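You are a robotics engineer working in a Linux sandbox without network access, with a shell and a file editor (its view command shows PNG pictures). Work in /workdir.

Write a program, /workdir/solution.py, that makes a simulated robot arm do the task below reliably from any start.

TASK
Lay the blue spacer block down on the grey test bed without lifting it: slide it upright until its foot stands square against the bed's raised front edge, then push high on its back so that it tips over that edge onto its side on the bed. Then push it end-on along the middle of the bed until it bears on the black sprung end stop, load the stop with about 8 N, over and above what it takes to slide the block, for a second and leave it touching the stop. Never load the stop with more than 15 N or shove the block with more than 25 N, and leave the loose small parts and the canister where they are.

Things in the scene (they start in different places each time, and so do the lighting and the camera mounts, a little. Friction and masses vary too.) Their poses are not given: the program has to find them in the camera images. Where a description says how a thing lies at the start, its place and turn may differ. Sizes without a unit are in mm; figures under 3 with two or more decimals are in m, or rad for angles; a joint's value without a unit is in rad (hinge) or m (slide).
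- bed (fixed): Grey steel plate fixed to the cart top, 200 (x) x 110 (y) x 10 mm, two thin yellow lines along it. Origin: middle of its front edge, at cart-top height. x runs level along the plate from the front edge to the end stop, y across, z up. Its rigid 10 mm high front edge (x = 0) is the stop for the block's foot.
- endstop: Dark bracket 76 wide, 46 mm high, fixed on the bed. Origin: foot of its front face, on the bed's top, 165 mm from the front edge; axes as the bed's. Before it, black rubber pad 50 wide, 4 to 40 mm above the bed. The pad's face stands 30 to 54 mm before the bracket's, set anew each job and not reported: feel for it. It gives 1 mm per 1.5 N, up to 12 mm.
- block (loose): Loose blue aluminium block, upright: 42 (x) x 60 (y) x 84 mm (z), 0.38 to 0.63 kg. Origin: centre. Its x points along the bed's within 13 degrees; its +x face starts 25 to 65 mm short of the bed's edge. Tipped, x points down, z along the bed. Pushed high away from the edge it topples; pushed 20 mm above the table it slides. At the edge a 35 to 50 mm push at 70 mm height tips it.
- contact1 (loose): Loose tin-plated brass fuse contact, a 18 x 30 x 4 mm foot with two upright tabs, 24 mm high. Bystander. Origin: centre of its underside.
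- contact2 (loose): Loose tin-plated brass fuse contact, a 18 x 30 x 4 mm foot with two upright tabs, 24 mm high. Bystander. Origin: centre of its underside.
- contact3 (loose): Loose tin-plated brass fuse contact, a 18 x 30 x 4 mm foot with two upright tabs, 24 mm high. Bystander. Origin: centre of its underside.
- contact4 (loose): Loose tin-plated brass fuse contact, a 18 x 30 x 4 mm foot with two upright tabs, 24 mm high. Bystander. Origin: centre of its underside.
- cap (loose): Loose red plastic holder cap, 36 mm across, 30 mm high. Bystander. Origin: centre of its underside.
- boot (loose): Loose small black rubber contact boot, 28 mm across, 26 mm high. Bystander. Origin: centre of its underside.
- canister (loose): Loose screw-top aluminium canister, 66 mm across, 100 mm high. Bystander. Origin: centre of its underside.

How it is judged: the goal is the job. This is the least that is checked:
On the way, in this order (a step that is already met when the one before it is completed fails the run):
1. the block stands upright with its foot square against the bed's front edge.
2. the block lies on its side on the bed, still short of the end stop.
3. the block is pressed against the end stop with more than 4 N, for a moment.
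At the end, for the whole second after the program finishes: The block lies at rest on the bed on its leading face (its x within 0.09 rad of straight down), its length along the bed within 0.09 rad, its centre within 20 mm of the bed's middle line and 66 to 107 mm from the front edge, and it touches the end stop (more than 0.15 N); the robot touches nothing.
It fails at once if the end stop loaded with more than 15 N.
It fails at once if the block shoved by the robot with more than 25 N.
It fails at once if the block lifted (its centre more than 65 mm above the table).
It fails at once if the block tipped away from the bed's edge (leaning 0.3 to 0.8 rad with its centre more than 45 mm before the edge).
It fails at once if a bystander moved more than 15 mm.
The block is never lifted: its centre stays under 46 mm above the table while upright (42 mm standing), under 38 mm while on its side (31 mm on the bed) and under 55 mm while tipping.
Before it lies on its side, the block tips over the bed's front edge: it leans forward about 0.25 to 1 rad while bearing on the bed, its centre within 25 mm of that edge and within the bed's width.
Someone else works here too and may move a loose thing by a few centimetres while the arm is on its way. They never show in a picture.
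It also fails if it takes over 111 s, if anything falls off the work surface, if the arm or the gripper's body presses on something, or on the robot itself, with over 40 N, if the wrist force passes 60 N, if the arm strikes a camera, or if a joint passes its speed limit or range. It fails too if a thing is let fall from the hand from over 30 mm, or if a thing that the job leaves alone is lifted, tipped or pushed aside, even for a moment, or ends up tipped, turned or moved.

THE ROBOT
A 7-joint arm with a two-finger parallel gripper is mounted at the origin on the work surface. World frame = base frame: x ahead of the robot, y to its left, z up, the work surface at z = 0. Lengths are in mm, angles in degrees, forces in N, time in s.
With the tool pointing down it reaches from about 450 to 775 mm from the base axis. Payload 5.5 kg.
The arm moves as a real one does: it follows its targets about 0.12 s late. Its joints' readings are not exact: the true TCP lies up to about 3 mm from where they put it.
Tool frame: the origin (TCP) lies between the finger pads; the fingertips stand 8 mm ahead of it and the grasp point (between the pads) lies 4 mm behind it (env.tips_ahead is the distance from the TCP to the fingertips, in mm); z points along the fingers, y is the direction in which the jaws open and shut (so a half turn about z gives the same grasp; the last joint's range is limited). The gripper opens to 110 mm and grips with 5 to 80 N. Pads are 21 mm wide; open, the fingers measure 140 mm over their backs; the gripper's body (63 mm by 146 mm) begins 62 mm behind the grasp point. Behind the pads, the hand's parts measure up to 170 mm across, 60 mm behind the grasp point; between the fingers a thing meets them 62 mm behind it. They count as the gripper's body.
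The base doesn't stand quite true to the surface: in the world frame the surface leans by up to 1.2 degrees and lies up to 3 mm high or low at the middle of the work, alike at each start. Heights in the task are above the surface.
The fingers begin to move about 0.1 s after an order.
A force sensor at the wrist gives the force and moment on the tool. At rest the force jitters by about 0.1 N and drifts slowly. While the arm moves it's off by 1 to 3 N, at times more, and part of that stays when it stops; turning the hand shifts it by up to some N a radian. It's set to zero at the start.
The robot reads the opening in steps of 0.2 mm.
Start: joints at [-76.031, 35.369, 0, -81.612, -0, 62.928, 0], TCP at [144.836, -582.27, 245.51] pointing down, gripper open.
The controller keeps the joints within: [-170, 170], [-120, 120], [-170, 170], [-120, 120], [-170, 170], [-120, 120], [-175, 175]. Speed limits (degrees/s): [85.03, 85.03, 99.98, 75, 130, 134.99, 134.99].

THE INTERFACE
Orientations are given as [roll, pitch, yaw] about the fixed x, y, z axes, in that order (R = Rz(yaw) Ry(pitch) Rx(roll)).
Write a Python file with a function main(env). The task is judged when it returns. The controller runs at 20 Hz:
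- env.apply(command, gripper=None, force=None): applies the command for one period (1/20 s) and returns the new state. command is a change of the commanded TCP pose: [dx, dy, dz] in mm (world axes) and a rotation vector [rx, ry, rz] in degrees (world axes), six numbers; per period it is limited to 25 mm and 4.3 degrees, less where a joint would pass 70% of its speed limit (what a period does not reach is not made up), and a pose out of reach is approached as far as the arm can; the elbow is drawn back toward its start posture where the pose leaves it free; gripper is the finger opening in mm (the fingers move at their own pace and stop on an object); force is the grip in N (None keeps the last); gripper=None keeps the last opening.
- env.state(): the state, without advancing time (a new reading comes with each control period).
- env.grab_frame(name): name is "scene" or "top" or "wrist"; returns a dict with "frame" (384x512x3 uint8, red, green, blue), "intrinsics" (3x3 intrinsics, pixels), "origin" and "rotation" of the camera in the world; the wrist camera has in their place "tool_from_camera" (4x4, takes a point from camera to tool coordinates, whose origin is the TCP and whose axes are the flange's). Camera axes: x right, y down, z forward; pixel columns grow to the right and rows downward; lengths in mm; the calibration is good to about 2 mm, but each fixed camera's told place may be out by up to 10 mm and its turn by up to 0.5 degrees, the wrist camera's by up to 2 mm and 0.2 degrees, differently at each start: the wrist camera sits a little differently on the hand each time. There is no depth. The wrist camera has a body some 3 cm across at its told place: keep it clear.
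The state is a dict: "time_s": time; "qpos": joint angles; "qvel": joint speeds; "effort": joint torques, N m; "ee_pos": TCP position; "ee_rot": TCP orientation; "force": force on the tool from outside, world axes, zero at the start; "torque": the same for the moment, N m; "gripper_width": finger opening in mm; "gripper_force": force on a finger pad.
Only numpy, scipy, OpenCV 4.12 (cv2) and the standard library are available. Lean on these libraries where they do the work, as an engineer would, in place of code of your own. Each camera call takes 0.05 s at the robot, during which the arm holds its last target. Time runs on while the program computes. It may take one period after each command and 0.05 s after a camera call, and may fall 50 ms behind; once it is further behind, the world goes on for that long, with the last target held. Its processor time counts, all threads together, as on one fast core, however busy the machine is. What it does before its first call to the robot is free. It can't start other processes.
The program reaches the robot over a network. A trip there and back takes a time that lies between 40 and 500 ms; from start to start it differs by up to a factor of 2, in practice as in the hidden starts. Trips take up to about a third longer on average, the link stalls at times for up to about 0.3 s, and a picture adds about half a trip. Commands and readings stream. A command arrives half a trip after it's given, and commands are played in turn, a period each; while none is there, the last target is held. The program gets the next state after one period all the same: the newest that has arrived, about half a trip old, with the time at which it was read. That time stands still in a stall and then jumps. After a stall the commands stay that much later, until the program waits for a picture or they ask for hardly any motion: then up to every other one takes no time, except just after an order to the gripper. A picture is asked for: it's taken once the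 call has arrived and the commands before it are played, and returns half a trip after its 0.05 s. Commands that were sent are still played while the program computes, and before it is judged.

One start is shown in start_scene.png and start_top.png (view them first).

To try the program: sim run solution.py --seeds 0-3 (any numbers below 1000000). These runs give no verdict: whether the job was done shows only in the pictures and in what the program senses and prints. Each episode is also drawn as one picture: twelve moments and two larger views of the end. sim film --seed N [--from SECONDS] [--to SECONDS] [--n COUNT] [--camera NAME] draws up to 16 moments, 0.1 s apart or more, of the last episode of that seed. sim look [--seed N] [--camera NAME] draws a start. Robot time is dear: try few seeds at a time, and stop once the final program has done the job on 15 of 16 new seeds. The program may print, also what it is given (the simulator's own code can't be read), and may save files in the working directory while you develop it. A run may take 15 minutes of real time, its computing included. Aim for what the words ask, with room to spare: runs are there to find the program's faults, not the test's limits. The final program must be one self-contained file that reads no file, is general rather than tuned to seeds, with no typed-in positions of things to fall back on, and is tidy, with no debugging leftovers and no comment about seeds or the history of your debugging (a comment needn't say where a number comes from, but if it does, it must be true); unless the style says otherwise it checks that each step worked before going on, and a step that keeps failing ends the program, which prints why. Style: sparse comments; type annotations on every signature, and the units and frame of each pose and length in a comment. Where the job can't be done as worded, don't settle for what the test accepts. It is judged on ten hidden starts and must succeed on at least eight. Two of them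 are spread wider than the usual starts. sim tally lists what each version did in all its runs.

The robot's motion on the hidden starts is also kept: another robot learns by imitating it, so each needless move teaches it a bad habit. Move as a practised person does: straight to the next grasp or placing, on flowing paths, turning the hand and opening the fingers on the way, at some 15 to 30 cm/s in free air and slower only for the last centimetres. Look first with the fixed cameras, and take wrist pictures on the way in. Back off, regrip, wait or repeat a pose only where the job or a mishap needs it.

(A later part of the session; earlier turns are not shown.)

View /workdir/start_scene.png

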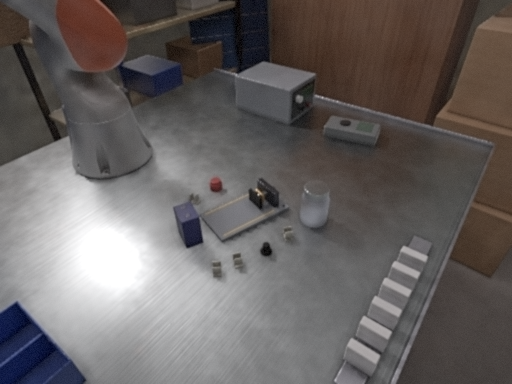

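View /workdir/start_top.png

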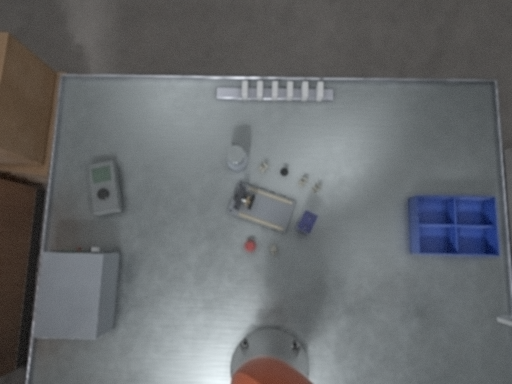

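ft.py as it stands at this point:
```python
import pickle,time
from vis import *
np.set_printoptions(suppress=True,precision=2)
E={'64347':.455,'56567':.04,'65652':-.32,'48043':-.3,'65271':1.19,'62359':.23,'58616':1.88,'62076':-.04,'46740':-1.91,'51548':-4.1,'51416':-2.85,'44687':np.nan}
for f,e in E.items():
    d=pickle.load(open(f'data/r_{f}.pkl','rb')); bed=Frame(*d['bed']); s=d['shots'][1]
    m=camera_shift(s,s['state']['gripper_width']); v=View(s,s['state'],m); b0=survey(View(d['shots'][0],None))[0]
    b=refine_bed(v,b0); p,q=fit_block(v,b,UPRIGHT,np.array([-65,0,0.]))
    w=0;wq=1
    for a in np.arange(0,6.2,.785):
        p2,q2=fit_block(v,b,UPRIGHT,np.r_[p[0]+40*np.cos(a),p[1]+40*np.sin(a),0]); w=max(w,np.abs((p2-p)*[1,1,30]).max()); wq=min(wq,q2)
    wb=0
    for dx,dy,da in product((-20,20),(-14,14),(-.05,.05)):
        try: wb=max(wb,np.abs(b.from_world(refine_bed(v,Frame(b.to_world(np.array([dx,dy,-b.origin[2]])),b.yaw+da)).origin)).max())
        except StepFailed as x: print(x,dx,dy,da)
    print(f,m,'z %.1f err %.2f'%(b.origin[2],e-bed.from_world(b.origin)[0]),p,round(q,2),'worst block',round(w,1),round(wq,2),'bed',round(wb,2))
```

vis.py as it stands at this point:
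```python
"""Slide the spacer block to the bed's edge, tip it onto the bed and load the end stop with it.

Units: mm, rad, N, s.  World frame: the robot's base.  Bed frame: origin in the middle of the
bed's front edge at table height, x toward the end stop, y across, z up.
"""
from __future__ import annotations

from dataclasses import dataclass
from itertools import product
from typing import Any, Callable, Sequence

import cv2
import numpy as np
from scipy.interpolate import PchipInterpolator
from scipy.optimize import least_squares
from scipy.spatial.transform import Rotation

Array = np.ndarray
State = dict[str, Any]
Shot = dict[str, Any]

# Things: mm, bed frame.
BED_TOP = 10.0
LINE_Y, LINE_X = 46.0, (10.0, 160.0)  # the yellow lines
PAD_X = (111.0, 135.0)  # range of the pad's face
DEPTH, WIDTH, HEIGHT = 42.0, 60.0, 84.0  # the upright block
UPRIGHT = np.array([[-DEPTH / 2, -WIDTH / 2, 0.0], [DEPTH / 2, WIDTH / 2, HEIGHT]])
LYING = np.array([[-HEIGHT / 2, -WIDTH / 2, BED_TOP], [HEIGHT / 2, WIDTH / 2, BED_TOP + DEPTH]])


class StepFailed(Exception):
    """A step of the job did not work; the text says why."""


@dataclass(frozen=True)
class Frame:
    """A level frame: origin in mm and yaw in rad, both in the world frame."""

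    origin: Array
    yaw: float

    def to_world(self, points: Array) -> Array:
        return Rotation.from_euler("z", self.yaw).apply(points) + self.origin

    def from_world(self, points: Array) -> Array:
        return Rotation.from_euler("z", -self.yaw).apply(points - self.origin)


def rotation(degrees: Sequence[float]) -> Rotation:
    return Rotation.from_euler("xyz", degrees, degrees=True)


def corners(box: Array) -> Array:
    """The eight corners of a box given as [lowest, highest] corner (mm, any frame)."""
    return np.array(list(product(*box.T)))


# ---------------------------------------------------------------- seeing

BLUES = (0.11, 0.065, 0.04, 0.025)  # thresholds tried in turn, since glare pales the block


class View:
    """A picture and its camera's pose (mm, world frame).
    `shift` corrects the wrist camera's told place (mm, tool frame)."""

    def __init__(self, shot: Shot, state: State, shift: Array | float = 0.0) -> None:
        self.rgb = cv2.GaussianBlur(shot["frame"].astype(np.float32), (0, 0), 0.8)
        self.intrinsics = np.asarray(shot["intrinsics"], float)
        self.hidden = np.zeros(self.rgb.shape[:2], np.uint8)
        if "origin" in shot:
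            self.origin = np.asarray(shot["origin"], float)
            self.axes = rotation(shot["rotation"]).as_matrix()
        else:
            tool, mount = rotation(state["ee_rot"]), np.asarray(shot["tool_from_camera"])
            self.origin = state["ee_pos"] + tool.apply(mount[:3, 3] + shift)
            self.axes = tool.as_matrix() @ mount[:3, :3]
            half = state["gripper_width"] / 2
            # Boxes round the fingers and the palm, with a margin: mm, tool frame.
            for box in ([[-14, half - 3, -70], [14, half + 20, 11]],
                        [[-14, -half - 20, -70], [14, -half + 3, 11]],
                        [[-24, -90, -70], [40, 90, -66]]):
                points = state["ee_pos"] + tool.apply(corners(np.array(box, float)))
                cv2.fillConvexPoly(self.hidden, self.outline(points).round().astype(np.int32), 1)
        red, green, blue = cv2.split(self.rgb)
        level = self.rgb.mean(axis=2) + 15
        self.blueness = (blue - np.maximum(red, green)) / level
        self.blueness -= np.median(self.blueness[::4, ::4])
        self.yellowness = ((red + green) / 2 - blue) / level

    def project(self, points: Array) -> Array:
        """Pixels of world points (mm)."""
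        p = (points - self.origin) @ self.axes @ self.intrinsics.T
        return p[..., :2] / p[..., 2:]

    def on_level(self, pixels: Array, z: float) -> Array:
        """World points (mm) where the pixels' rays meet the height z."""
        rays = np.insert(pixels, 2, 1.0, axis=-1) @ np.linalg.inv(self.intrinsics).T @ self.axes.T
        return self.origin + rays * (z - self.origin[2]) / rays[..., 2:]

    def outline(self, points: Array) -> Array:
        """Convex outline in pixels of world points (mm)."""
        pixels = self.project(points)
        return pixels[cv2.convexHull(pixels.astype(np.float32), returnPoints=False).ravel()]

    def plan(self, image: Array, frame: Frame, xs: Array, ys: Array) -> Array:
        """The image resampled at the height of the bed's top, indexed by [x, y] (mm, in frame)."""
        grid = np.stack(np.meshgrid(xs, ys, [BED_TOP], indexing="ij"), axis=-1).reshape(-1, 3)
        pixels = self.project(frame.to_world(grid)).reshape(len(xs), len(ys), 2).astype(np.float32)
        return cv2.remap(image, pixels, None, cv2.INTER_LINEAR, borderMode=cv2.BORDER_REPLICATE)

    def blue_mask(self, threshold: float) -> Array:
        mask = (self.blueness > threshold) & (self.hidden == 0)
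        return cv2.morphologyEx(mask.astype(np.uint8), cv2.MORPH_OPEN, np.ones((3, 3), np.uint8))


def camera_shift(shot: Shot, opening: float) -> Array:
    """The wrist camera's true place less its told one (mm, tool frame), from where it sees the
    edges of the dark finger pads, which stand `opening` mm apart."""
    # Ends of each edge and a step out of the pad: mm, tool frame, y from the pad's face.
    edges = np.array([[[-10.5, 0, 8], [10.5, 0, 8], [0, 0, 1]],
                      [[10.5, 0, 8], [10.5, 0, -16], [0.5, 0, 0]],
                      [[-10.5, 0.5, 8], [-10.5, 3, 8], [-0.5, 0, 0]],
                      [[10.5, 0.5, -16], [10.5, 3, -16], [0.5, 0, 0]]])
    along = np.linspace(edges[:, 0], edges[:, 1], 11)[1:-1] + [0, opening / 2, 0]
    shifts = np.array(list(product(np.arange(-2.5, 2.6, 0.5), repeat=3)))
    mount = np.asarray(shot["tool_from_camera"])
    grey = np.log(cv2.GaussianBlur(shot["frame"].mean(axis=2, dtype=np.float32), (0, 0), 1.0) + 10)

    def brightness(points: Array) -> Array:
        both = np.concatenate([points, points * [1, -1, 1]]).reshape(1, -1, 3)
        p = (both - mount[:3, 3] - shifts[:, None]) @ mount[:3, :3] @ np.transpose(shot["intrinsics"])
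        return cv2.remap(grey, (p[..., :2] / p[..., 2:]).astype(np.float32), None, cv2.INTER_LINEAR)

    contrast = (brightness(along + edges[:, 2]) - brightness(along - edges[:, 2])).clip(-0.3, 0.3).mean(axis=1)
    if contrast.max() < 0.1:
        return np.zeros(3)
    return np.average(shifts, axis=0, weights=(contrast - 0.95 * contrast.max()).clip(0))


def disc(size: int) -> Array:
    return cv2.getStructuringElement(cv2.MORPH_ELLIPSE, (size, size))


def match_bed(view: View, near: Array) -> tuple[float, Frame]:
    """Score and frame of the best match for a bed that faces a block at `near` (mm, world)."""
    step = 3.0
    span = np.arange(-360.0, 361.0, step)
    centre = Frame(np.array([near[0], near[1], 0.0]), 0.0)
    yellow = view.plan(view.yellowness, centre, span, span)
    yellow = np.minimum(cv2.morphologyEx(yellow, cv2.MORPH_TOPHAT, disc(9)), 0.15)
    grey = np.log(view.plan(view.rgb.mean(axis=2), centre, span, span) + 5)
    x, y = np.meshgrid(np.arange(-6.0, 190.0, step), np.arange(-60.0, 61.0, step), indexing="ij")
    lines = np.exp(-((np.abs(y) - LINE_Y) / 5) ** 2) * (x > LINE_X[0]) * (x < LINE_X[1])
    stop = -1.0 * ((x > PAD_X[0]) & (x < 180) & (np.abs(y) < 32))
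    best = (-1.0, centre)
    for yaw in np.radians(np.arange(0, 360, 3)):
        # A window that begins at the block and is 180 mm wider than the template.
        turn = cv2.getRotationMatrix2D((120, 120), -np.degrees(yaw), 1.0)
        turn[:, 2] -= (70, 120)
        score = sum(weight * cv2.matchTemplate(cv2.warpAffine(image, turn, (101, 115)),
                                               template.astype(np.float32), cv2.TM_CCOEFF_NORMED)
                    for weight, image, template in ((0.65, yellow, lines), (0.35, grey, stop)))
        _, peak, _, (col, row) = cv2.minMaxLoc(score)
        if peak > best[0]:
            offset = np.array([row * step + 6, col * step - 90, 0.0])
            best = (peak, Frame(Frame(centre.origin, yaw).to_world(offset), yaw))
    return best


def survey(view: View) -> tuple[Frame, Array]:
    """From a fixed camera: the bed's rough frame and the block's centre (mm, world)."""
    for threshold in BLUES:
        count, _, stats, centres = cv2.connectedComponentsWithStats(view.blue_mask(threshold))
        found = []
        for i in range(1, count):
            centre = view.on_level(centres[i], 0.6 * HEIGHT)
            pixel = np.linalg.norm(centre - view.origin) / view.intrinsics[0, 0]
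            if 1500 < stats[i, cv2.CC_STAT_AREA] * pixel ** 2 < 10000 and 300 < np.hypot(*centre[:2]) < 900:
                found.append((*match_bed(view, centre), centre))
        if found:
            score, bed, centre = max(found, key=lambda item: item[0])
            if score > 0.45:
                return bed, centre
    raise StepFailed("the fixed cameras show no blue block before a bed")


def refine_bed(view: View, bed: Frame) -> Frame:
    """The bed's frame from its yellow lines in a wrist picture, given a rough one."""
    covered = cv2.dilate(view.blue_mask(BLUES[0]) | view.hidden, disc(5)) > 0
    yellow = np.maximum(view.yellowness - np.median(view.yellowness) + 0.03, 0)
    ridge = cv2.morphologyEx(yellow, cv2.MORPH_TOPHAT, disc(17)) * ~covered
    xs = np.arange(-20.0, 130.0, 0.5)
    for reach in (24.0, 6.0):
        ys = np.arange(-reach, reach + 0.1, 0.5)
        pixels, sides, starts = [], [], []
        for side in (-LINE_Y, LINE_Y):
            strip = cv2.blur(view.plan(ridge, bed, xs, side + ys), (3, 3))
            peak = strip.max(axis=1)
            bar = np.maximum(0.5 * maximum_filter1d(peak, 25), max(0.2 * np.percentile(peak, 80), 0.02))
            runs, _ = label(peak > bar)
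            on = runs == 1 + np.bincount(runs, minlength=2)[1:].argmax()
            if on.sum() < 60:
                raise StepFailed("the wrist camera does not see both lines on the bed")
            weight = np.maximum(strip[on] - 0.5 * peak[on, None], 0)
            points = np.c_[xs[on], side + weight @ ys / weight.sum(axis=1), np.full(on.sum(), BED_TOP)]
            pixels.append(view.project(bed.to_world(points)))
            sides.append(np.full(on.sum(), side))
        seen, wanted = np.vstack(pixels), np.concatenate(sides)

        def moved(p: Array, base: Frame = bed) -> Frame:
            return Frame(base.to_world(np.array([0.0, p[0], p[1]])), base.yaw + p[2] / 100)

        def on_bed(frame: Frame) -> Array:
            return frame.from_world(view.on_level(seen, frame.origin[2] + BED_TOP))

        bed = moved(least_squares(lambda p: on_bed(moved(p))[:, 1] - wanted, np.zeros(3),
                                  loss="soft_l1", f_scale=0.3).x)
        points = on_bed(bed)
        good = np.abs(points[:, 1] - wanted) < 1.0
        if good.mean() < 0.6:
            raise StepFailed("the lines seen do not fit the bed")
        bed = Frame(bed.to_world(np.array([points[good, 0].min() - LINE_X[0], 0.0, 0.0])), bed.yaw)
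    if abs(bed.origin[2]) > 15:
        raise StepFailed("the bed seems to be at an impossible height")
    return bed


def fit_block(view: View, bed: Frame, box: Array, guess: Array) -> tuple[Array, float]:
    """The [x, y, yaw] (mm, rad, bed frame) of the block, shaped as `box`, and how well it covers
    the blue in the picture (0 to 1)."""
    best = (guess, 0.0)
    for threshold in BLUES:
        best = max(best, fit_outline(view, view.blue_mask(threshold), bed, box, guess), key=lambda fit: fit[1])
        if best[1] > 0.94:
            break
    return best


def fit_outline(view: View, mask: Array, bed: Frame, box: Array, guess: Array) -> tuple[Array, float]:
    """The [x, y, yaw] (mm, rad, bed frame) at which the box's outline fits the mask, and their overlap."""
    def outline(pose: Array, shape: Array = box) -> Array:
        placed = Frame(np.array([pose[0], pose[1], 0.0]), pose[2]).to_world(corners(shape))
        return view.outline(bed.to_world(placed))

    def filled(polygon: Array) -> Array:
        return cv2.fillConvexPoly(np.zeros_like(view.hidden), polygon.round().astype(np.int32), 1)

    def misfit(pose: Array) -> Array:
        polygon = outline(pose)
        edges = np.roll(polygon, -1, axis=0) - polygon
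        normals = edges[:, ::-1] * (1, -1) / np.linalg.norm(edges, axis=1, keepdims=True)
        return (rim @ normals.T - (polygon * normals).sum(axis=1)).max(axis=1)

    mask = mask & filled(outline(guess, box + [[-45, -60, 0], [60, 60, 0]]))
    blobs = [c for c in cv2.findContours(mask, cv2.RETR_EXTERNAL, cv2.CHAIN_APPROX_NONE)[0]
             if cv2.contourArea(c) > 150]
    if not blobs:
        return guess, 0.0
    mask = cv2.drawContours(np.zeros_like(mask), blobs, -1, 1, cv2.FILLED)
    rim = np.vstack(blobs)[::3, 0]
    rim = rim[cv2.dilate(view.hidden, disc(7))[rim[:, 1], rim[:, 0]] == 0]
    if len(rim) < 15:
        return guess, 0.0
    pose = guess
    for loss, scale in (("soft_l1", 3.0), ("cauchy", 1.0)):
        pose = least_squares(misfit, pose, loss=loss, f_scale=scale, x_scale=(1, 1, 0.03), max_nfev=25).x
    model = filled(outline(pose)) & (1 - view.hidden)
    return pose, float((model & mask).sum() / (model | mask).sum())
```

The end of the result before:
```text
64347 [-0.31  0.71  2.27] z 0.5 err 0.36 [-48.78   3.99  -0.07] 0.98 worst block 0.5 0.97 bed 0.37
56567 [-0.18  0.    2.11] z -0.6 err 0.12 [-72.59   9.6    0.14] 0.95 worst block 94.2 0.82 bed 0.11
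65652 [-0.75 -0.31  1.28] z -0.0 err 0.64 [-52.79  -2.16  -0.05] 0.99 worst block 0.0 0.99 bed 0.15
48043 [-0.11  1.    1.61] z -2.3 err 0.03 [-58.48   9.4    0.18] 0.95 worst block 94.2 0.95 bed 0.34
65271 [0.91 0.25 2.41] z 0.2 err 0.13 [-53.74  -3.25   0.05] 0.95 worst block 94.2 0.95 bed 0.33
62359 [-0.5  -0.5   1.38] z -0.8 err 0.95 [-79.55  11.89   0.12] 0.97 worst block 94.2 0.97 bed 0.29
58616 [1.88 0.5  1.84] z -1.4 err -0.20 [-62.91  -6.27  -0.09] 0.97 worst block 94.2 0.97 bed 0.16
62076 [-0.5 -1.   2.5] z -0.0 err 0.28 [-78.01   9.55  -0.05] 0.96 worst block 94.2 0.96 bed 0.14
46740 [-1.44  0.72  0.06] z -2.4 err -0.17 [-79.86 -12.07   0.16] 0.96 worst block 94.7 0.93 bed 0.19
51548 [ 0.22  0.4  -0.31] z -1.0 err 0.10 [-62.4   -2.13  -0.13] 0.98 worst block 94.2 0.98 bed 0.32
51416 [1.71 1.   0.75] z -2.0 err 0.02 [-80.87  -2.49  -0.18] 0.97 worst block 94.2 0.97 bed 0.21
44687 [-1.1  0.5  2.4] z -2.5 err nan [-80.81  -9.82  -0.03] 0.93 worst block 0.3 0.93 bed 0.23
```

```bash
cd /workdir; python3 - <<'E'
s=open('vis.py').read()
s=s.replace("(11.3, 165.0)","(11.0, 165.0)")
s=s.replace('''    pose = guess
    for loss, scale in (("soft_l1", 3.0), ("cauchy", 1.0)):
        pose = least_squares(misfit, pose, loss=loss, f_scale=scale, x_scale=(1, 1, 0.03), max_nfev=25).x
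    model = filled(outline(pose)) & (1 - view.hidden)
''','''    pose = np.array([guess[0], guess[1], 0.0])
    if visible(pose).any():
        pose[:2] += middle(mask) - middle(visible(pose))
    bounds = np.array([np.inf, np.inf, 0.9])
    for loss, scale in (("soft_l1", 3.0), ("cauchy", 1.0)):
        pose = least_squares(misfit, pose, bounds=(-bounds, bounds), loss=loss, f_scale=scale,
                             x_scale=(1, 1, 0.03), max_nfev=25).x
    model = visible(pose)
''')
s=s.replace('''    def misfit(''','''    def visible(pose: Array) -> Array:
        return filled(outline(pose)) & (1 - view.hidden)

    def middle(region: Array) -> Array:
        pixel = cv2.findNonZero(region).mean(axis=(0, 1))
        return bed.from_world(view.on_level(pixel, box[:, 2].mean()))[:2]

    def misfit(''')
open('vis.py','w').write(s)
E
cat >> ft.py <<'E'
    if f=='44687': continue
    for i,g in ((2,10),(-1,85)):
        s=d['shots'][i]; v=View(s,s['state'],m); t=time.process_time(); p,q=fit_block(v,b,LYING,np.array([g,0,0.])); t=time.process_time()-t
        print('    ',p,round(q,2),round(t,3),max(np.abs((fit_block(v,b,LYING,np.r_[p[:2]+o,0])[0]-p)*[1,1,30]).max() for o in ((15,10),(-15,-10),(15,-10),(-15,10))).round(1))
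E
python3 ft.py; cat vis.py mot.py | grep -v '#DEV' > solution.py; cat solution.py; awk 'length>115' solution.py
```

```text
64347 [-0.31  0.71  2.27] z 0.5 err 0.26 [-48.88   3.99  -0.07] 0.98 worst block 0.0 0.98 bed 0.23
     [11.4   1.74  0.03] 0.97 0.017 0.0
     [89.14 -0.32 -0.  ] 0.98 0.009 0.0
56567 [-0.18  0.    2.11] z -0.6 err -0.48 [-73.19   9.6    0.14] 0.95 worst block 0.0 0.95 bed 0.47
     [12.07  1.62  0.03] 0.98 0.01 0.0
     [91.55  1.12  0.02] 0.98 0.013 0.0
65652 [-0.75 -0.31  1.28] z -0.0 err 0.54 [-52.89  -2.16  -0.05] 0.99 worst block 0.0 0.99 bed 0.14
     [13.64  0.19  0.  ] 0.99 0.012 0.0
     [95.45 -0.09  0.  ] 0.99 0.008 0.0
48043 [-0.11  1.    1.61] z -2.3 err -0.57 [-59.08   9.4    0.18] 0.95 worst block 0.0 0.95 bed 0.21
     [13.1  -1.53 -0.01] 0.98 0.033 0.0
     [87.47 -1.01  0.  ] 0.96 0.058 0.0
65271 [0.91 0.25 2.41] z 0.2 err 0.03 [-53.84  -3.25   0.05] 0.95 worst block 0.0 0.95 bed 0.33
     [12.66  0.46  0.  ] 0.99 0.015 0.0
     [88.3   0.52  0.02] 0.98 0.013 0.0
62359 [-0.5  -0.5   1.38] z -0.8 err 0.35 [-80.15  11.89   0.12] 0.97 worst block 0.0 0.97 bed 0.31
     [14.31  1.64  0.  ] 0.99 0.016 0.0
     [80.44 -0.3  -0.  ] 0.98 0.009 0.0
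58616 [1.88 0.5  1.84] z -1.4 err -0.30 [-63.    -6.28  -0.09] 0.97 worst block 0.0 0.97 bed 0.26
     [14.1   0.18 -0.  ] 0.98 0.017 0.0
     [86.8  -0.34  0.01] 0.99 0.011 0.0
62076 [-0.5 -1.   2.5] z -0.0 err -0.32 [-78.61   9.54  -0.05] 0.96 worst block 0.0 0.96 bed 0.44
     [12.72  1.7   0.02] 0.97 0.015 0.0
     [72.73  0.88  0.02] 0.98 0.014 0.0
46740 [-1.44  0.72  0.06] z -2.4 err -0.77 [-80.46 -12.07   0.16] 0.96 worst block 0.0 0.96 bed 0.38
     [12.78  1.78  0.01] 0.99 0.016 0.0
     [93.89  0.07  0.01] 0.99 0.014 0.0
51548 [ 0.22  0.4  -0.31] z -1.0 err -0.50 [-63.    -2.13  -0.13] 0.98 worst block 0.0 0.98 bed 0.26
     [12.32  0.3   0.  ] 0.99 0.008 0.0
     [90.33 -0.51  0.01] 0.98 0.008 0.0
51416 [1.71 1.   0.75] z -2.0 err -0.58 [-81.47  -2.49  -0.18] 0.97 worst block 0.0 0.97 bed 0.31
     [13.22  0.48 -0.01] 0.98 0.01 0.0
     [79.11 -0.61 -0.  ] 0.98 0.008 0.0
44687 [-1.1  0.5  2.4] z -2.5 err nan [-80.91  -9.82  -0.03] 0.93 worst block 0.3 0.93 bed 0.34
"""Slide the spacer block to the bed's edge, tip it onto the bed and load the end stop with it.

Units: mm, rad, N, s.  World frame: the robot's base.  Bed frame: origin in the middle of the
bed's front edge at table height, x toward the end stop, y across, z up.
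"""
from __future__ import annotations

from dataclasses import dataclass
from itertools import product
from typing import Any, Sequence

import cv2
import numpy as np
from scipy.ndimage import convolve1d, label, maximum_filter1d
from scipy.optimize import least_squares
from scipy.spatial.transform import Rotation

Array = np.ndarray
State = dict[str, Any]
Shot = dict[str, Any]

# Things: mm, bed frame.
BED_TOP = 10.0
LINE_Y, LINE_X = 45.4, (11.0, 165.0)  # the yellow lines: distance from the middle, and ends
PAD_X = (111.0, 135.0)  # range of the pad's face
PAD_RATE = 1.5  # N/mm
LOAD = 8.0  # N
DEPTH, WIDTH, HEIGHT = 42.0, 60.0, 84.0  # the upright block
UPRIGHT = np.array([[-DEPTH / 2, -WIDTH / 2, 0.0], [DEPTH / 2, WIDTH / 2, HEIGHT]])
LYING = np.array([[-HEIGHT / 2, -WIDTH / 2, BED_TOP], [HEIGHT / 2, WIDTH / 2, BED_TOP + DEPTH]])


class StepFailed(Exception):
    """A step of the job did not work; the text says why."""


@dataclass(frozen=True)
class Frame:
    """A level frame: origin in mm and yaw in rad, both in the world frame."""

    origin: Array
    yaw: float

    def to_world(self, points: Array) -> Array:
        return Rotation.from_euler("z", self.yaw).apply(points) + self.origin

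    def from_world(self, points: Array) -> Array:
        return Rotation.from_euler("z", -self.yaw).apply(points - self.origin)


def rotation(degrees: Sequence[float]) -> Rotation:
    return Rotation.from_euler("xyz", degrees, degrees=True)


def corners(box: Array) -> Array:
    """The eight corners of a box given as [lowest, highest] corner (mm, any frame)."""
    return np.array(list(product(*box.T)))


# ---------------------------------------------------------------- seeing

BLUES = (0.11, 0.065, 0.04, 0.025)  # thresholds tried in turn, since glare pales the block


class View:
    """A picture and its camera's pose (mm, world frame).
    `shift` corrects the wrist camera's told place (mm, tool frame)."""

    def __init__(self, shot: Shot, state: State, shift: Array | float = 0.0) -> None:
        self.rgb = cv2.GaussianBlur(shot["frame"].astype(np.float32), (0, 0), 0.8)
        self.intrinsics = np.asarray(shot["intrinsics"], float)
        self.hidden = np.zeros(self.rgb.shape[:2], np.uint8)
        if "origin" in shot:
            self.origin = np.asarray(shot["origin"], float)
            self.axes = rotation(shot["rotation"]).as_matrix()
        else:
            tool, mount = rotation(state["ee_rot"]), np.asarray(shot["tool_from_camera"])
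            self.origin = state["ee_pos"] + tool.apply(mount[:3, 3] + shift)
            self.axes = tool.as_matrix() @ mount[:3, :3]
            half = state["gripper_width"] / 2
            # Boxes round the fingers and the palm, with a margin: mm, tool frame.
            for box in ([[-14, half - 3, -70], [14, half + 20, 11]],
                        [[-14, -half - 20, -70], [14, -half + 3, 11]],
                        [[-24, -90, -70], [40, 90, -66]]):
                points = state["ee_pos"] + tool.apply(corners(np.array(box, float)))
                cv2.fillConvexPoly(self.hidden, self.outline(points).round().astype(np.int32), 1)
        red, green, blue = cv2.split(self.rgb)
        level = self.rgb.mean(axis=2) + 15
        self.blueness = (blue - np.maximum(red, green)) / level
        self.blueness -= np.median(self.blueness[::4, ::4])
        self.yellowness = ((red + green) / 2 - blue) / level

    def project(self, points: Array) -> Array:
        """Pixels of world points (mm)."""
        p = (points - self.origin) @ self.axes @ self.intrinsics.T
        return p[..., :2] / p[..., 2:]

    def on_level(self, pixels: Array, z: float) -> Array:
        """World points (mm) where the pixels' rays meet the height z."""
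        rays = np.insert(pixels, 2, 1.0, axis=-1) @ np.linalg.inv(self.intrinsics).T @ self.axes.T
        return self.origin + rays * (z - self.origin[2]) / rays[..., 2:]

    def outline(self, points: Array) -> Array:
        """Convex outline in pixels of world points (mm)."""
        pixels = self.project(points)
        return pixels[cv2.convexHull(pixels.astype(np.float32), returnPoints=False).ravel()]

    def plan(self, image: Array, frame: Frame, xs: Array, ys: Array) -> Array:
        """The image resampled at the height of the bed's top, indexed by [x, y] (mm, in frame)."""
        grid = np.stack(np.meshgrid(xs, ys, [BED_TOP], indexing="ij"), axis=-1).reshape(-1, 3)
        pixels = self.project(frame.to_world(grid)).reshape(len(xs), len(ys), 2).astype(np.float32)
        return cv2.remap(image, pixels, None, cv2.INTER_LINEAR, borderMode=cv2.BORDER_REPLICATE)

    def blue_mask(self, threshold: float) -> Array:
        mask = (self.blueness > threshold) & (self.hidden == 0)
        return cv2.morphologyEx(mask.astype(np.uint8), cv2.MORPH_OPEN, np.ones((3, 3), np.uint8))


def camera_shift(shot: Shot, opening: float) -> Array:
    """The wrist camera's true place less its told one (mm, tool frame), from where it sees the
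    edges of the dark finger pads, which stand `opening` mm apart."""
    # Ends of each edge and a step out of the pad: mm, tool frame, y from the pad's face.
    edges = np.array([[[-10.5, 0, 8], [10.5, 0, 8], [0, 0, 1]],
                      [[10.5, 0, 8], [10.5, 0, -16], [0.5, 0, 0]],
                      [[-10.5, 0.5, 8], [-10.5, 3, 8], [-0.5, 0, 0]],
                      [[10.5, 0.5, -16], [10.5, 3, -16], [0.5, 0, 0]]])
    along = np.linspace(edges[:, 0], edges[:, 1], 11)[1:-1] + [0, opening / 2, 0]
    shifts = np.array(list(product(np.arange(-2.5, 2.6, 0.5), repeat=3)))
    mount = np.asarray(shot["tool_from_camera"])
    grey = np.log(cv2.GaussianBlur(shot["frame"].mean(axis=2, dtype=np.float32), (0, 0), 1.0) + 10)

    def brightness(points: Array) -> Array:
        both = np.concatenate([points, points * [1, -1, 1]]).reshape(1, -1, 3)
        p = (both - mount[:3, 3] - shifts[:, None]) @ mount[:3, :3] @ np.transpose(shot["intrinsics"])
        return cv2.remap(grey, (p[..., :2] / p[..., 2:]).astype(np.float32), None, cv2.INTER_LINEAR)

    contrast = (brightness(along + edges[:, 2]) - brightness(along - edges[:, 2])).clip(-0.3, 0.3).mean(axis=1)
    if contrast.max() < 0.1:
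        return np.zeros(3)
    return np.average(shifts, axis=0, weights=(contrast - 0.95 * contrast.max()).clip(0))


def disc(size: int) -> Array:
    return cv2.getStructuringElement(cv2.MORPH_ELLIPSE, (size, size))


def match_bed(view: View, near: Array) -> tuple[float, Frame]:
    """Score and frame of the best match for a bed that faces a block at `near` (mm, world)."""
    step = 3.0
    span = np.arange(-360.0, 361.0, step)
    centre = Frame(np.array([near[0], near[1], 0.0]), 0.0)
    yellow = view.plan(view.yellowness, centre, span, span)
    yellow = np.minimum(cv2.morphologyEx(yellow, cv2.MORPH_TOPHAT, disc(9)), 0.15)
    grey = np.log(view.plan(view.rgb.mean(axis=2), centre, span, span) + 5)
    x, y = np.meshgrid(np.arange(-6.0, 190.0, step), np.arange(-60.0, 61.0, step), indexing="ij")
    lines = np.exp(-((np.abs(y) - LINE_Y) / 5) ** 2) * (x > LINE_X[0]) * (x < LINE_X[1])
    stop = -1.0 * ((x > PAD_X[0]) & (x < 180) & (np.abs(y) < 32))
    best = (-1.0, centre)
    for yaw in np.radians(np.arange(0, 360, 3)):
        # The window lets the bed's edge lie 6 to 153 mm ahead of the block and 90 mm to either side.
        turn = cv2.getRotationMatrix2D((120, 120), -np.degrees(yaw), 1.0)
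        turn[:, 2] -= (70, 120)
        score = sum(weight * cv2.matchTemplate(cv2.warpAffine(image, turn, (101, 115)),
                                               template.astype(np.float32), cv2.TM_CCOEFF_NORMED)
                    for weight, image, template in ((0.65, yellow, lines), (0.35, grey, stop)))
        _, peak, _, (col, row) = cv2.minMaxLoc(score)
        if peak > best[0]:
            offset = np.array([row * step + 6, col * step - 90, 0.0])
            best = (peak, Frame(Frame(centre.origin, yaw).to_world(offset), yaw))
    return best


def survey(view: View) -> tuple[Frame, Array]:
    """From a fixed camera: the bed's rough frame and the block's centre (mm, world)."""
    for threshold in BLUES:
        count, _, stats, centres = cv2.connectedComponentsWithStats(view.blue_mask(threshold))
        found = []
        for i in range(1, count):
            centre = view.on_level(centres[i], 0.6 * HEIGHT)
            pixel = np.linalg.norm(centre - view.origin) / view.intrinsics[0, 0]
            if 1500 < stats[i, cv2.CC_STAT_AREA] * pixel ** 2 < 10000 and 300 < np.hypot(*centre[:2]) < 900:
                found.append((*match_bed(view, centre), centre))
        if found:
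            score, bed, centre = max(found, key=lambda item: item[0])
            if score > 0.45:
                return bed, centre
    raise StepFailed("the fixed cameras show no blue block before a bed")


def refine_bed(view: View, bed: Frame) -> Frame:
    """The bed's frame from its yellow lines in a wrist picture, given a rough one."""
    covered = cv2.dilate(view.blue_mask(BLUES[0]) | view.hidden, disc(5)) > 0
    yellow = np.maximum(view.yellowness - np.median(view.yellowness) + 0.03, 0)
    ridge = cv2.morphologyEx(yellow, cv2.MORPH_TOPHAT, disc(17)) * ~covered
    xs = np.arange(-20.0, 130.0, 0.5)
    for reach in (24.0, 6.0):
        ys = np.arange(-reach, reach + 0.1, 0.5)
        pixels, sides = [], []
        for side in (-LINE_Y, LINE_Y):
            strip = cv2.blur(view.plan(ridge, bed, xs, side + ys), (3, 3))
            peak = strip.max(axis=1)
            bar = np.maximum(0.5 * maximum_filter1d(peak, 25), max(0.2 * np.percentile(peak, 80), 0.02))
            runs, _ = label(peak > bar)
            on = runs == 1 + np.bincount(runs, minlength=2)[1:].argmax()
            if on.sum() < 60:
                raise StepFailed("the wrist camera does not see both lines on the bed")
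            weight = np.maximum(strip[on] - 0.5 * peak[on, None], 0)
            points = np.c_[xs[on], side + weight @ ys / weight.sum(axis=1), np.full(on.sum(), BED_TOP)]
            pixels.append(view.project(bed.to_world(points)))
            sides.append(np.full(on.sum(), side))
        seen, wanted = np.vstack(pixels), np.concatenate(sides)

        def moved(p: Array, base: Frame = bed) -> Frame:
            return Frame(base.to_world(np.array([0.0, p[0], p[1]])), base.yaw + p[2] / 100)

        def on_bed(frame: Frame) -> Array:
            return frame.from_world(view.on_level(seen, frame.origin[2] + BED_TOP))

        bed = moved(least_squares(lambda p: on_bed(moved(p))[:, 1] - wanted, np.zeros(3),
                                  loss="soft_l1", f_scale=0.3).x)
        points = on_bed(bed)
        good = np.abs(points[:, 1] - wanted) < 1.0
        if good.mean() < 0.6:
            raise StepFailed("the lines seen do not fit the bed")
        bed = Frame(bed.to_world(np.array([points[good, 0].min() - LINE_X[0], 0.0, 0.0])), bed.yaw)
    clear = [not view.plan(covered.astype(np.uint8), bed, LINE_X[0] + np.arange(-4.0, 2.0), np.array([side])).any()
             and points[good & (wanted == side), 0].min(initial=np.inf) < points[good, 0].min() + 2
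             for side in (-LINE_Y, LINE_Y)]
    if not any(clear):
        raise StepFailed("the front ends of the bed's lines are hidden")
    if abs(bed.origin[2]) > 15:
        raise StepFailed("the bed seems to be at an impossible height")
    return bed


def fit_block(view: View, bed: Frame, box: Array, guess: Array) -> tuple[Array, float]:
    """The [x, y, yaw] (mm, rad, bed frame) of the block, shaped as `box`, and how well it covers
    the blue in the picture (0 to 1)."""
    best = (guess, 0.0)
    for threshold in BLUES:
        best = max(best, fit_outline(view, view.blue_mask(threshold), bed, box, guess), key=lambda fit: fit[1])
        if best[1] > 0.94:
            break
    return best


def fit_outline(view: View, mask: Array, bed: Frame, box: Array, guess: Array) -> tuple[Array, float]:
    """The [x, y, yaw] (mm, rad, bed frame) at which the box's outline fits the mask, and their overlap."""
    def outline(pose: Array, shape: Array = box) -> Array:
        placed = Frame(np.array([pose[0], pose[1], 0.0]), pose[2]).to_world(corners(shape))
        return view.outline(bed.to_world(placed))

    def filled(polygon: Array) -> Array:
        return cv2.fillConvexPoly(np.zeros_like(view.hidden), polygon.round().astype(np.int32), 1)

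    def visible(pose: Array) -> Array:
        return filled(outline(pose)) & (1 - view.hidden)

    def middle(region: Array) -> Array:
        pixel = cv2.findNonZero(region).mean(axis=(0, 1))
        return bed.from_world(view.on_level(pixel, box[:, 2].mean()))[:2]

    def misfit(pose: Array) -> Array:
< truncated lines 298-300 >
... (1, -1) / np.linalg.norm(edges, axis=1, keepdims=True)
        return (rim @ normals.T - (polygon * normals).sum(axis=1)).max(axis=1)

    mask = mask & filled(outline(guess, box + [[-45, -60, 0], [60, 60, 0]]))
    blobs = [c for c in cv2.findContours(mask, cv2.RETR_EXTERNAL, cv2.CHAIN_APPROX_NONE)[0]
             if cv2.contourArea(c) > 150]
    if not blobs:
        return guess, 0.0
    mask = cv2.drawContours(np.zeros_like(mask), blobs, -1, 1, cv2.FILLED)
    rim = np.vstack(blobs)[::3, 0]
    rim = rim[cv2.dilate(view.hidden, disc(7))[rim[:, 1], rim[:, 0]] == 0]
    if len(rim) < 15:
        return guess, 0.0
    pose = np.array([guess[0], guess[1], 0.0])
    if visible(pose).any():
        pose[:2] += middle(mask) - middle(visible(pose))
    bounds = np.array([np.inf, np.inf, 0.9])
    for loss, scale in (("soft_l1", 3.0), ("cauchy", 1.0)):
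        pose = least_squares(misfit, pose, bounds=(-bounds, bounds), loss=loss, f_scale=scale,
                             x_scale=(1, 1, 0.03), max_nfev=25).x
    model = visible(pose)
    return pose, float((model & mask).sum() / (model | mask).sum())


# ---------------------------------------------------------------- moving

# A hand pose is [x, y, z, yaw, lean, tilt] (mm, rad, bed frame): the middle of the fingertips'
# leading edge, the turn about z, the sideways lean about x, and the backward tilt of the hand.
Route = list[tuple[Array, float]]  # hand poses, each with the speed (mm/s) of the leg to it
PERIOD = 0.05  # s
TILT = np.radians(20)  # so that only the fingertips touch the block
OPEN, SPREAD = 110.0, 22.0  # mm between the fingers; two contacts keep the block square
DOWN = rotation([180, 0, 0])


class Arm:
    """Streams hand poses to the robot and records what the hand feels, in the bed frame."""

    def __init__(self, env: Any, bed: Frame) -> None:
        self.env, self.bed = env, bed
        self.tip = np.array([10.5, 0.0, env.tips_ahead])  # mm, tool frame
        self.state: State = env.state()
        self.position = np.array(self.state["ee_pos"])  # commanded TCP: mm, world frame
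        self.attitude = rotation(self.state["ee_rot"])
        self.opening = OPEN
        self.shift: Array | None = None  # of the wrist camera: mm, tool frame
        self.felt = np.empty((0, 2))  # rows of fingertip x (mm) and push along x (N)

    def pose(self) -> Array:
        """The commanded hand pose."""
        yaw, lean, pitch = (Rotation.from_euler("z", -self.bed.yaw) * self.attitude * DOWN).as_euler("ZXY")
        return np.r_[self.bed.from_world(self.position + self.attitude.apply(self.tip)), yaw, lean, -pitch]

    def step(self, pose: Array) -> None:
        """Command a hand pose for one period."""
        attitude = Rotation.from_euler("ZXY", [self.bed.yaw + pose[3], pose[4], -pose[5]]) * DOWN
        position = self.bed.to_world(pose[:3]) - attitude.apply(self.tip)
        turn = (attitude * self.attitude.inv()).as_rotvec(degrees=True)
        state = self.env.apply(np.r_[position - self.position, turn], gripper=self.opening)
        if state["time_s"] > self.state["time_s"]:
            tip = self.bed.from_world(state["ee_pos"] + rotation(state["ee_rot"]).apply(self.tip))
            push = -np.dot(state["force"][:2], [np.cos(self.bed.yaw), np.sin(self.bed.yaw)])
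            self.felt = np.vstack([self.felt, [tip[0], push]])
        self.position, self.attitude, self.state = position, attitude, state

    def hold(self, seconds: float) -> None:
        pose = self.pose()
        for _ in range(round(seconds / PERIOD)):
            self.step(pose)

    def glide(self, route: Route, blend: float = 0.3, limit: float = np.inf) -> bool:
        """Follow the route, rounding its corners, start and end over `blend` seconds.
        Stops and returns False if the push along x passes `limit` (N)."""
        poses = np.array([self.pose()] + [pose for pose, _ in route])
        legs = np.linalg.norm(np.diff(poses, axis=0) * [1, 1, 1, 60, 60, 60], axis=1)
        times = np.r_[0.0, np.cumsum(legs / [speed for _, speed in route] + 1e-6)]
        half = round(blend / PERIOD / 2)
        ticks = PERIOD * np.arange(1 - half, np.ceil(times[-1] / PERIOD) + half + 1)
        path = np.column_stack([np.interp(ticks, times, column) for column in poses.T])
        window = np.hanning(2 * half + 3)[1:-1]
        for pose in convolve1d(path, window / window.sum(), axis=0, mode="nearest"):
            self.step(pose)
            if len(self.felt) and self.felt[-1, 1] > limit:
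                return False
        return True

    def extra_push(self, start: float, end: float) -> Array:
        """The last pushes felt, less the usual push while the fingertips advanced from x = start
        to end (N; mm, bed frame)."""
        x, push = self.felt[self.felt[:, 0].argmin():].T
        sliding = push[(x > start) & (x < end)]
        return push[-3:] - np.median(sliding if len(sliding) else push)

    def look(self) -> View:
        """A wrist picture, once the arm has caught up with its target."""
        self.hold(0.1)
        shot = self.env.grab_frame("wrist")
        self.state = self.env.state()
        if np.linalg.norm(self.state["ee_pos"] - self.position) > 3.0:  # the controller cut a move short
            self.position, self.attitude = np.array(self.state["ee_pos"]), rotation(self.state["ee_rot"])
        if self.shift is None:
            self.shift = camera_shift(shot, self.state["gripper_width"])
        return View(shot, self.state, self.shift)


def hand(bed: Frame, x: float, y: float, z: float, yaw: float = 0.0, tilt: float = TILT) -> Array:
    """A hand pose (mm, rad, bed frame), leaning outward where the wrist would crowd the base."""
    base = bed.from_world(np.zeros(3))[1] - y
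    lean = np.sign(base) * np.clip((435 - abs(base)) / 260, 0.0, 0.25)
    return np.array([x, y, z, yaw, lean, tilt])


def behind(pose: Array, back: float, up: float = 0.0) -> Array:
    """The hand pose drawn back along its heading and raised (mm, bed frame)."""
    return pose + [-back * np.cos(pose[3]), -back * np.sin(pose[3]), up, 0, 0, 0]


def pushing_route(bed: Frame, block: Array, half: float, z: float, end_x: float) -> Route:
    """Push a block [x, y, yaw] of half length `half` at height z until its centre is at end_x,
    squaring it and steering it toward the middle line (mm, rad, bed frame)."""
    travel = max(end_x - block[0], 0.0)
    shift = np.clip(-block[1], -0.33 * travel, 0.33 * travel)
    route = []
    for share, steered in ((0.0, 0.0), (0.9, 1.0), (1.0, 1.0)):
        x, y, yaw = end_x - travel * (1 - share), block[1] + shift * steered, block[2] * (1 - steered)
        route.append((hand(bed, x - half * np.cos(yaw), y - half * np.sin(yaw), z, yaw), 60.0))
    return route


# ---------------------------------------------------------------- the job

TRIES = 3
GOOD_FIT = 0.75


def viewpoint(bed: Frame, block: Array, high: bool = False) -> Array:
    """The hand pose from which the wrist camera sees a block at [x, y] (mm, bed frame) and the bed."""
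    if high:
        return hand(bed, block[0], block[1] + 10, 215, tilt=np.radians(8))
    return hand(bed, block[0] - 31, block[1] + 8, 155, tilt=np.radians(12))


def approach(arm: Arm, goal: Array) -> None:
    """Swing round the robot's base to a hand pose."""
    start = arm.pose()
    radii = np.linalg.norm(arm.bed.to_world(np.array([start[:3], goal[:3]]))[:, :2], axis=1)
    route = []
    for pose in np.linspace(start, goal, 9)[1:]:
        point = arm.bed.to_world(pose[:3])
        point[:2] *= max(1.0, min(*radii, 500.0) / np.hypot(*point[:2]))
        route.append((np.r_[arm.bed.from_world(point), pose[3:]], 290.0))
    arm.glide(route, blend=0.7)


def rise_to_look(arm: Arm, block: Array) -> None:
    """Withdraw upward to a wide view of a block at [x, y] (mm, bed frame)."""
    pose = arm.pose()
    arm.glide([(behind(pose, 8, 10), 80.0), (behind(pose, 12, max(120 - pose[2], 15)), 200.0)])
    arm.opening = OPEN
    arm.glide([(viewpoint(arm.bed, block, high=True), 200.0)])


def find_block(arm: Arm, guess: Array, expect_lying: bool, with_bed: bool = False) -> tuple[Array, bool]:
    """Look for the block near [x, y, yaw] (mm, rad, bed frame), and for the bed if asked.
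    Returns the block's pose and whether it lies on its side."""
    problem = ""
    for attempt in range(TRIES):
        if attempt:
            rise_to_look(arm, guess + [0, 25 * (attempt - 1), 0])
        view = arm.look()
        try:
            if with_bed:
                arm.bed = refine_bed(view, arm.bed)
        except StepFailed as error:
            problem = str(error)
            continue
        for lying in (expect_lying, not expect_lying):
            x = max(guess[0], 10.0) if lying else min(guess[0], -DEPTH / 2)
            block, overlap = fit_block(view, arm.bed, LYING if lying else UPRIGHT, np.r_[x, guess[1:]])
            if overlap > GOOD_FIT and (block[0] > -2 if lying else block[0] < -16):
                return block, lying
        problem = "the block is neither upright before the bed nor lying on it"
    raise StepFailed(problem)


def slide_to_edge(arm: Arm, block: Array) -> float | None:
    """Slide the upright block at [x, y, yaw] (mm, rad, bed frame) against the bed's edge.
    Returns the x at which the edge was felt, or None if it was not."""
    margin, lead = 2.0, 1.0  # mm; the edge is rigid, so the target stays just ahead of the readings
    arm.opening = SPREAD
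    route = pushing_route(arm.bed, block, DEPTH / 2, 20.0, -DEPTH / 2 - margin)
    touch = route[0][0]
    arm.felt = arm.felt[-1:]
    if not arm.glide([(behind(touch, 23, 75), 170.0), (behind(touch, 26, 8), 150.0),
                      (behind(touch, 8), 90.0)] + route, limit=14.0):
        return None
    pose = arm.pose()
    free = pose[0]
    while pose[0] < -DEPTH + 7:
        x = arm.felt[-1, 0]
        if x > free - 3 and arm.extra_push(free - 15, free - 1)[-2:].min() > 4.0:
            return x + DEPTH
        pose[0] += np.clip(0.5 * (max(x, free) + lead - pose[0]), 0.015, 0.15)
        arm.step(pose)
    return None


def tip_over(arm: Arm, edge: float) -> None:
    """Push high on the block's back, along the arc of its turn about the edge at x (mm, bed frame)."""
    y, above = arm.pose()[1], 60.0
    route = [(hand(arm.bed, edge - DEPTH - 6, y, 28), 80.0), (hand(arm.bed, edge - DEPTH - 7, y, 62), 130.0)]
    for angle in np.radians(np.arange(0, 45, 11)):
        sin, cos = np.sin(angle), np.cos(angle)
        route.append((hand(arm.bed, edge - DEPTH * cos + above * sin, y, BED_TOP + DEPTH * sin + above * cos), 60.0))
    arm.glide(route)


def lay_down(arm: Arm, guess: Array) -> tuple[Array, float]:
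    """Get the block near [x, y, yaw] onto its side on the bed.
    Returns its pose and the x at which the edge was felt (mm, rad, bed frame)."""
    block, lying = find_block(arm, guess, expect_lying=False, with_bed=True)
    if lying:
        raise StepFailed("the block does not stand upright at the start")
    for _ in range(TRIES):
        edge = slide_to_edge(arm, block)
        guess = np.array([-DEPTH / 2, arm.pose()[1], 0.0])
        if edge is None:
            guess[0] = arm.pose()[0] + DEPTH / 2
            rise_to_look(arm, guess)
        else:
            tip_over(arm, edge)
        block, lying = find_block(arm, guess, expect_lying=edge is not None, with_bed=edge is None)
        if lying:
            return block, edge or 0.0
        if edge is not None:
            rise_to_look(arm, block)
    raise StepFailed("the block would not stand against the edge and tip over it")


def load_stop(arm: Arm, block: Array, edge: float) -> float:
    """Push the lying block at [x, y, yaw] into the end stop and hold the load.
    Returns the fingertips' x at the pad's first touch (mm, rad, bed frame)."""
    squeeze = LOAD / PAD_RATE + 0.8  # mm, with the arm's own give
    arm.opening = SPREAD
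    free = edge + PAD_X[0] - HEIGHT - 1.0
    route = pushing_route(arm.bed, block, HEIGHT / 2, BED_TOP + 19.0, max(free + HEIGHT / 2, block[0] - 3))
    touch = route[0][0]
    arm.felt = arm.felt[-1:]
    if not arm.glide([(behind(touch, 15, 45), 170.0), (behind(touch, 17, 6), 150.0),
                      (behind(touch, 7), 90.0)] + route, limit=14.0):
        raise StepFailed("the block jams on its way along the bed")
    pose = arm.pose()
    free, loaded_since = pose[0], np.inf
    # The target never runs more than the wanted squeeze past a place known to be free of the pad,
    # so late readings cannot overload the stop.
    for _ in range(round(20 / PERIOD)):
        x = arm.felt[-1, 0]
        load = arm.extra_push(x - 22, x - 7)
        contact = np.mean(arm.felt[-3:, 0] - load.clip(0) / PAD_RATE)
        if contact > edge + PAD_X[1] - HEIGHT + 5:
            raise StepFailed("the end stop was not felt where it must be")
        remaining = max(contact, free) + squeeze - pose[0]
        if np.isinf(loaded_since):
            pose[0] += np.clip(0.3 * remaining, 0.0, 0.5)
            if load.mean() > LOAD - 1.5 and remaining < 0.3:
                loaded_since = arm.state["time_s"]
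        elif arm.state["time_s"] > loaded_since + 1.1:
            print(f"End stop loaded with {load.mean():.1f} N over the sliding force.")
            return contact
        arm.step(pose)
    raise StepFailed("the load on the end stop was not reached")


def release(arm: Arm, contact: float) -> None:
    """Let the pad push the block back slowly, so that they stay in touch, and lift the hand away.
    `contact` is the fingertips' x at the pad's first touch (mm, bed frame)."""
    pose = arm.pose()
    back = pose[0] - contact
    arm.glide([(behind(pose, back + 1.5), 10.0), (behind(pose, back + 8, 12), 80.0),
               (behind(pose, back + 8, 62), 170.0)])


def do_job(env: Any) -> None:
    try:
        bed, centre = survey(View(env.grab_frame("top"), env.state()))
    except StepFailed:
        bed, centre = survey(View(env.grab_frame("scene"), env.state()))
    arm = Arm(env, bed)
    guess = np.r_[bed.from_world(centre)[:2], 0.0]
    approach(arm, viewpoint(bed, guess))
    block, edge = lay_down(arm, guess)
    for _ in range(TRIES):
        contact = load_stop(arm, block, edge)
        release(arm, contact)
        at_stop = contact - edge + HEIGHT / 2
        block, lying = find_block(arm, np.array([at_stop, arm.pose()[1], 0.0]), expect_lying=True)
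        if not lying or abs(block[1]) > 20:
            break
        if block[0] > at_stop - 4 and abs(block[2]) < 0.09:
            return
    raise StepFailed("the block does not lie square against the end stop in the middle of the bed")


def main(env: Any) -> None:
    try:
        do_job(env)
        print("Done: the block lies on the bed against the end stop.")
    except StepFailed as error:
        print(f"Stopped: {error}.")
        route.append((hand(arm.bed, edge - DEPTH * cos + above * sin, y, BED_TOP + DEPTH * sin + above * cos), 60.0))
```

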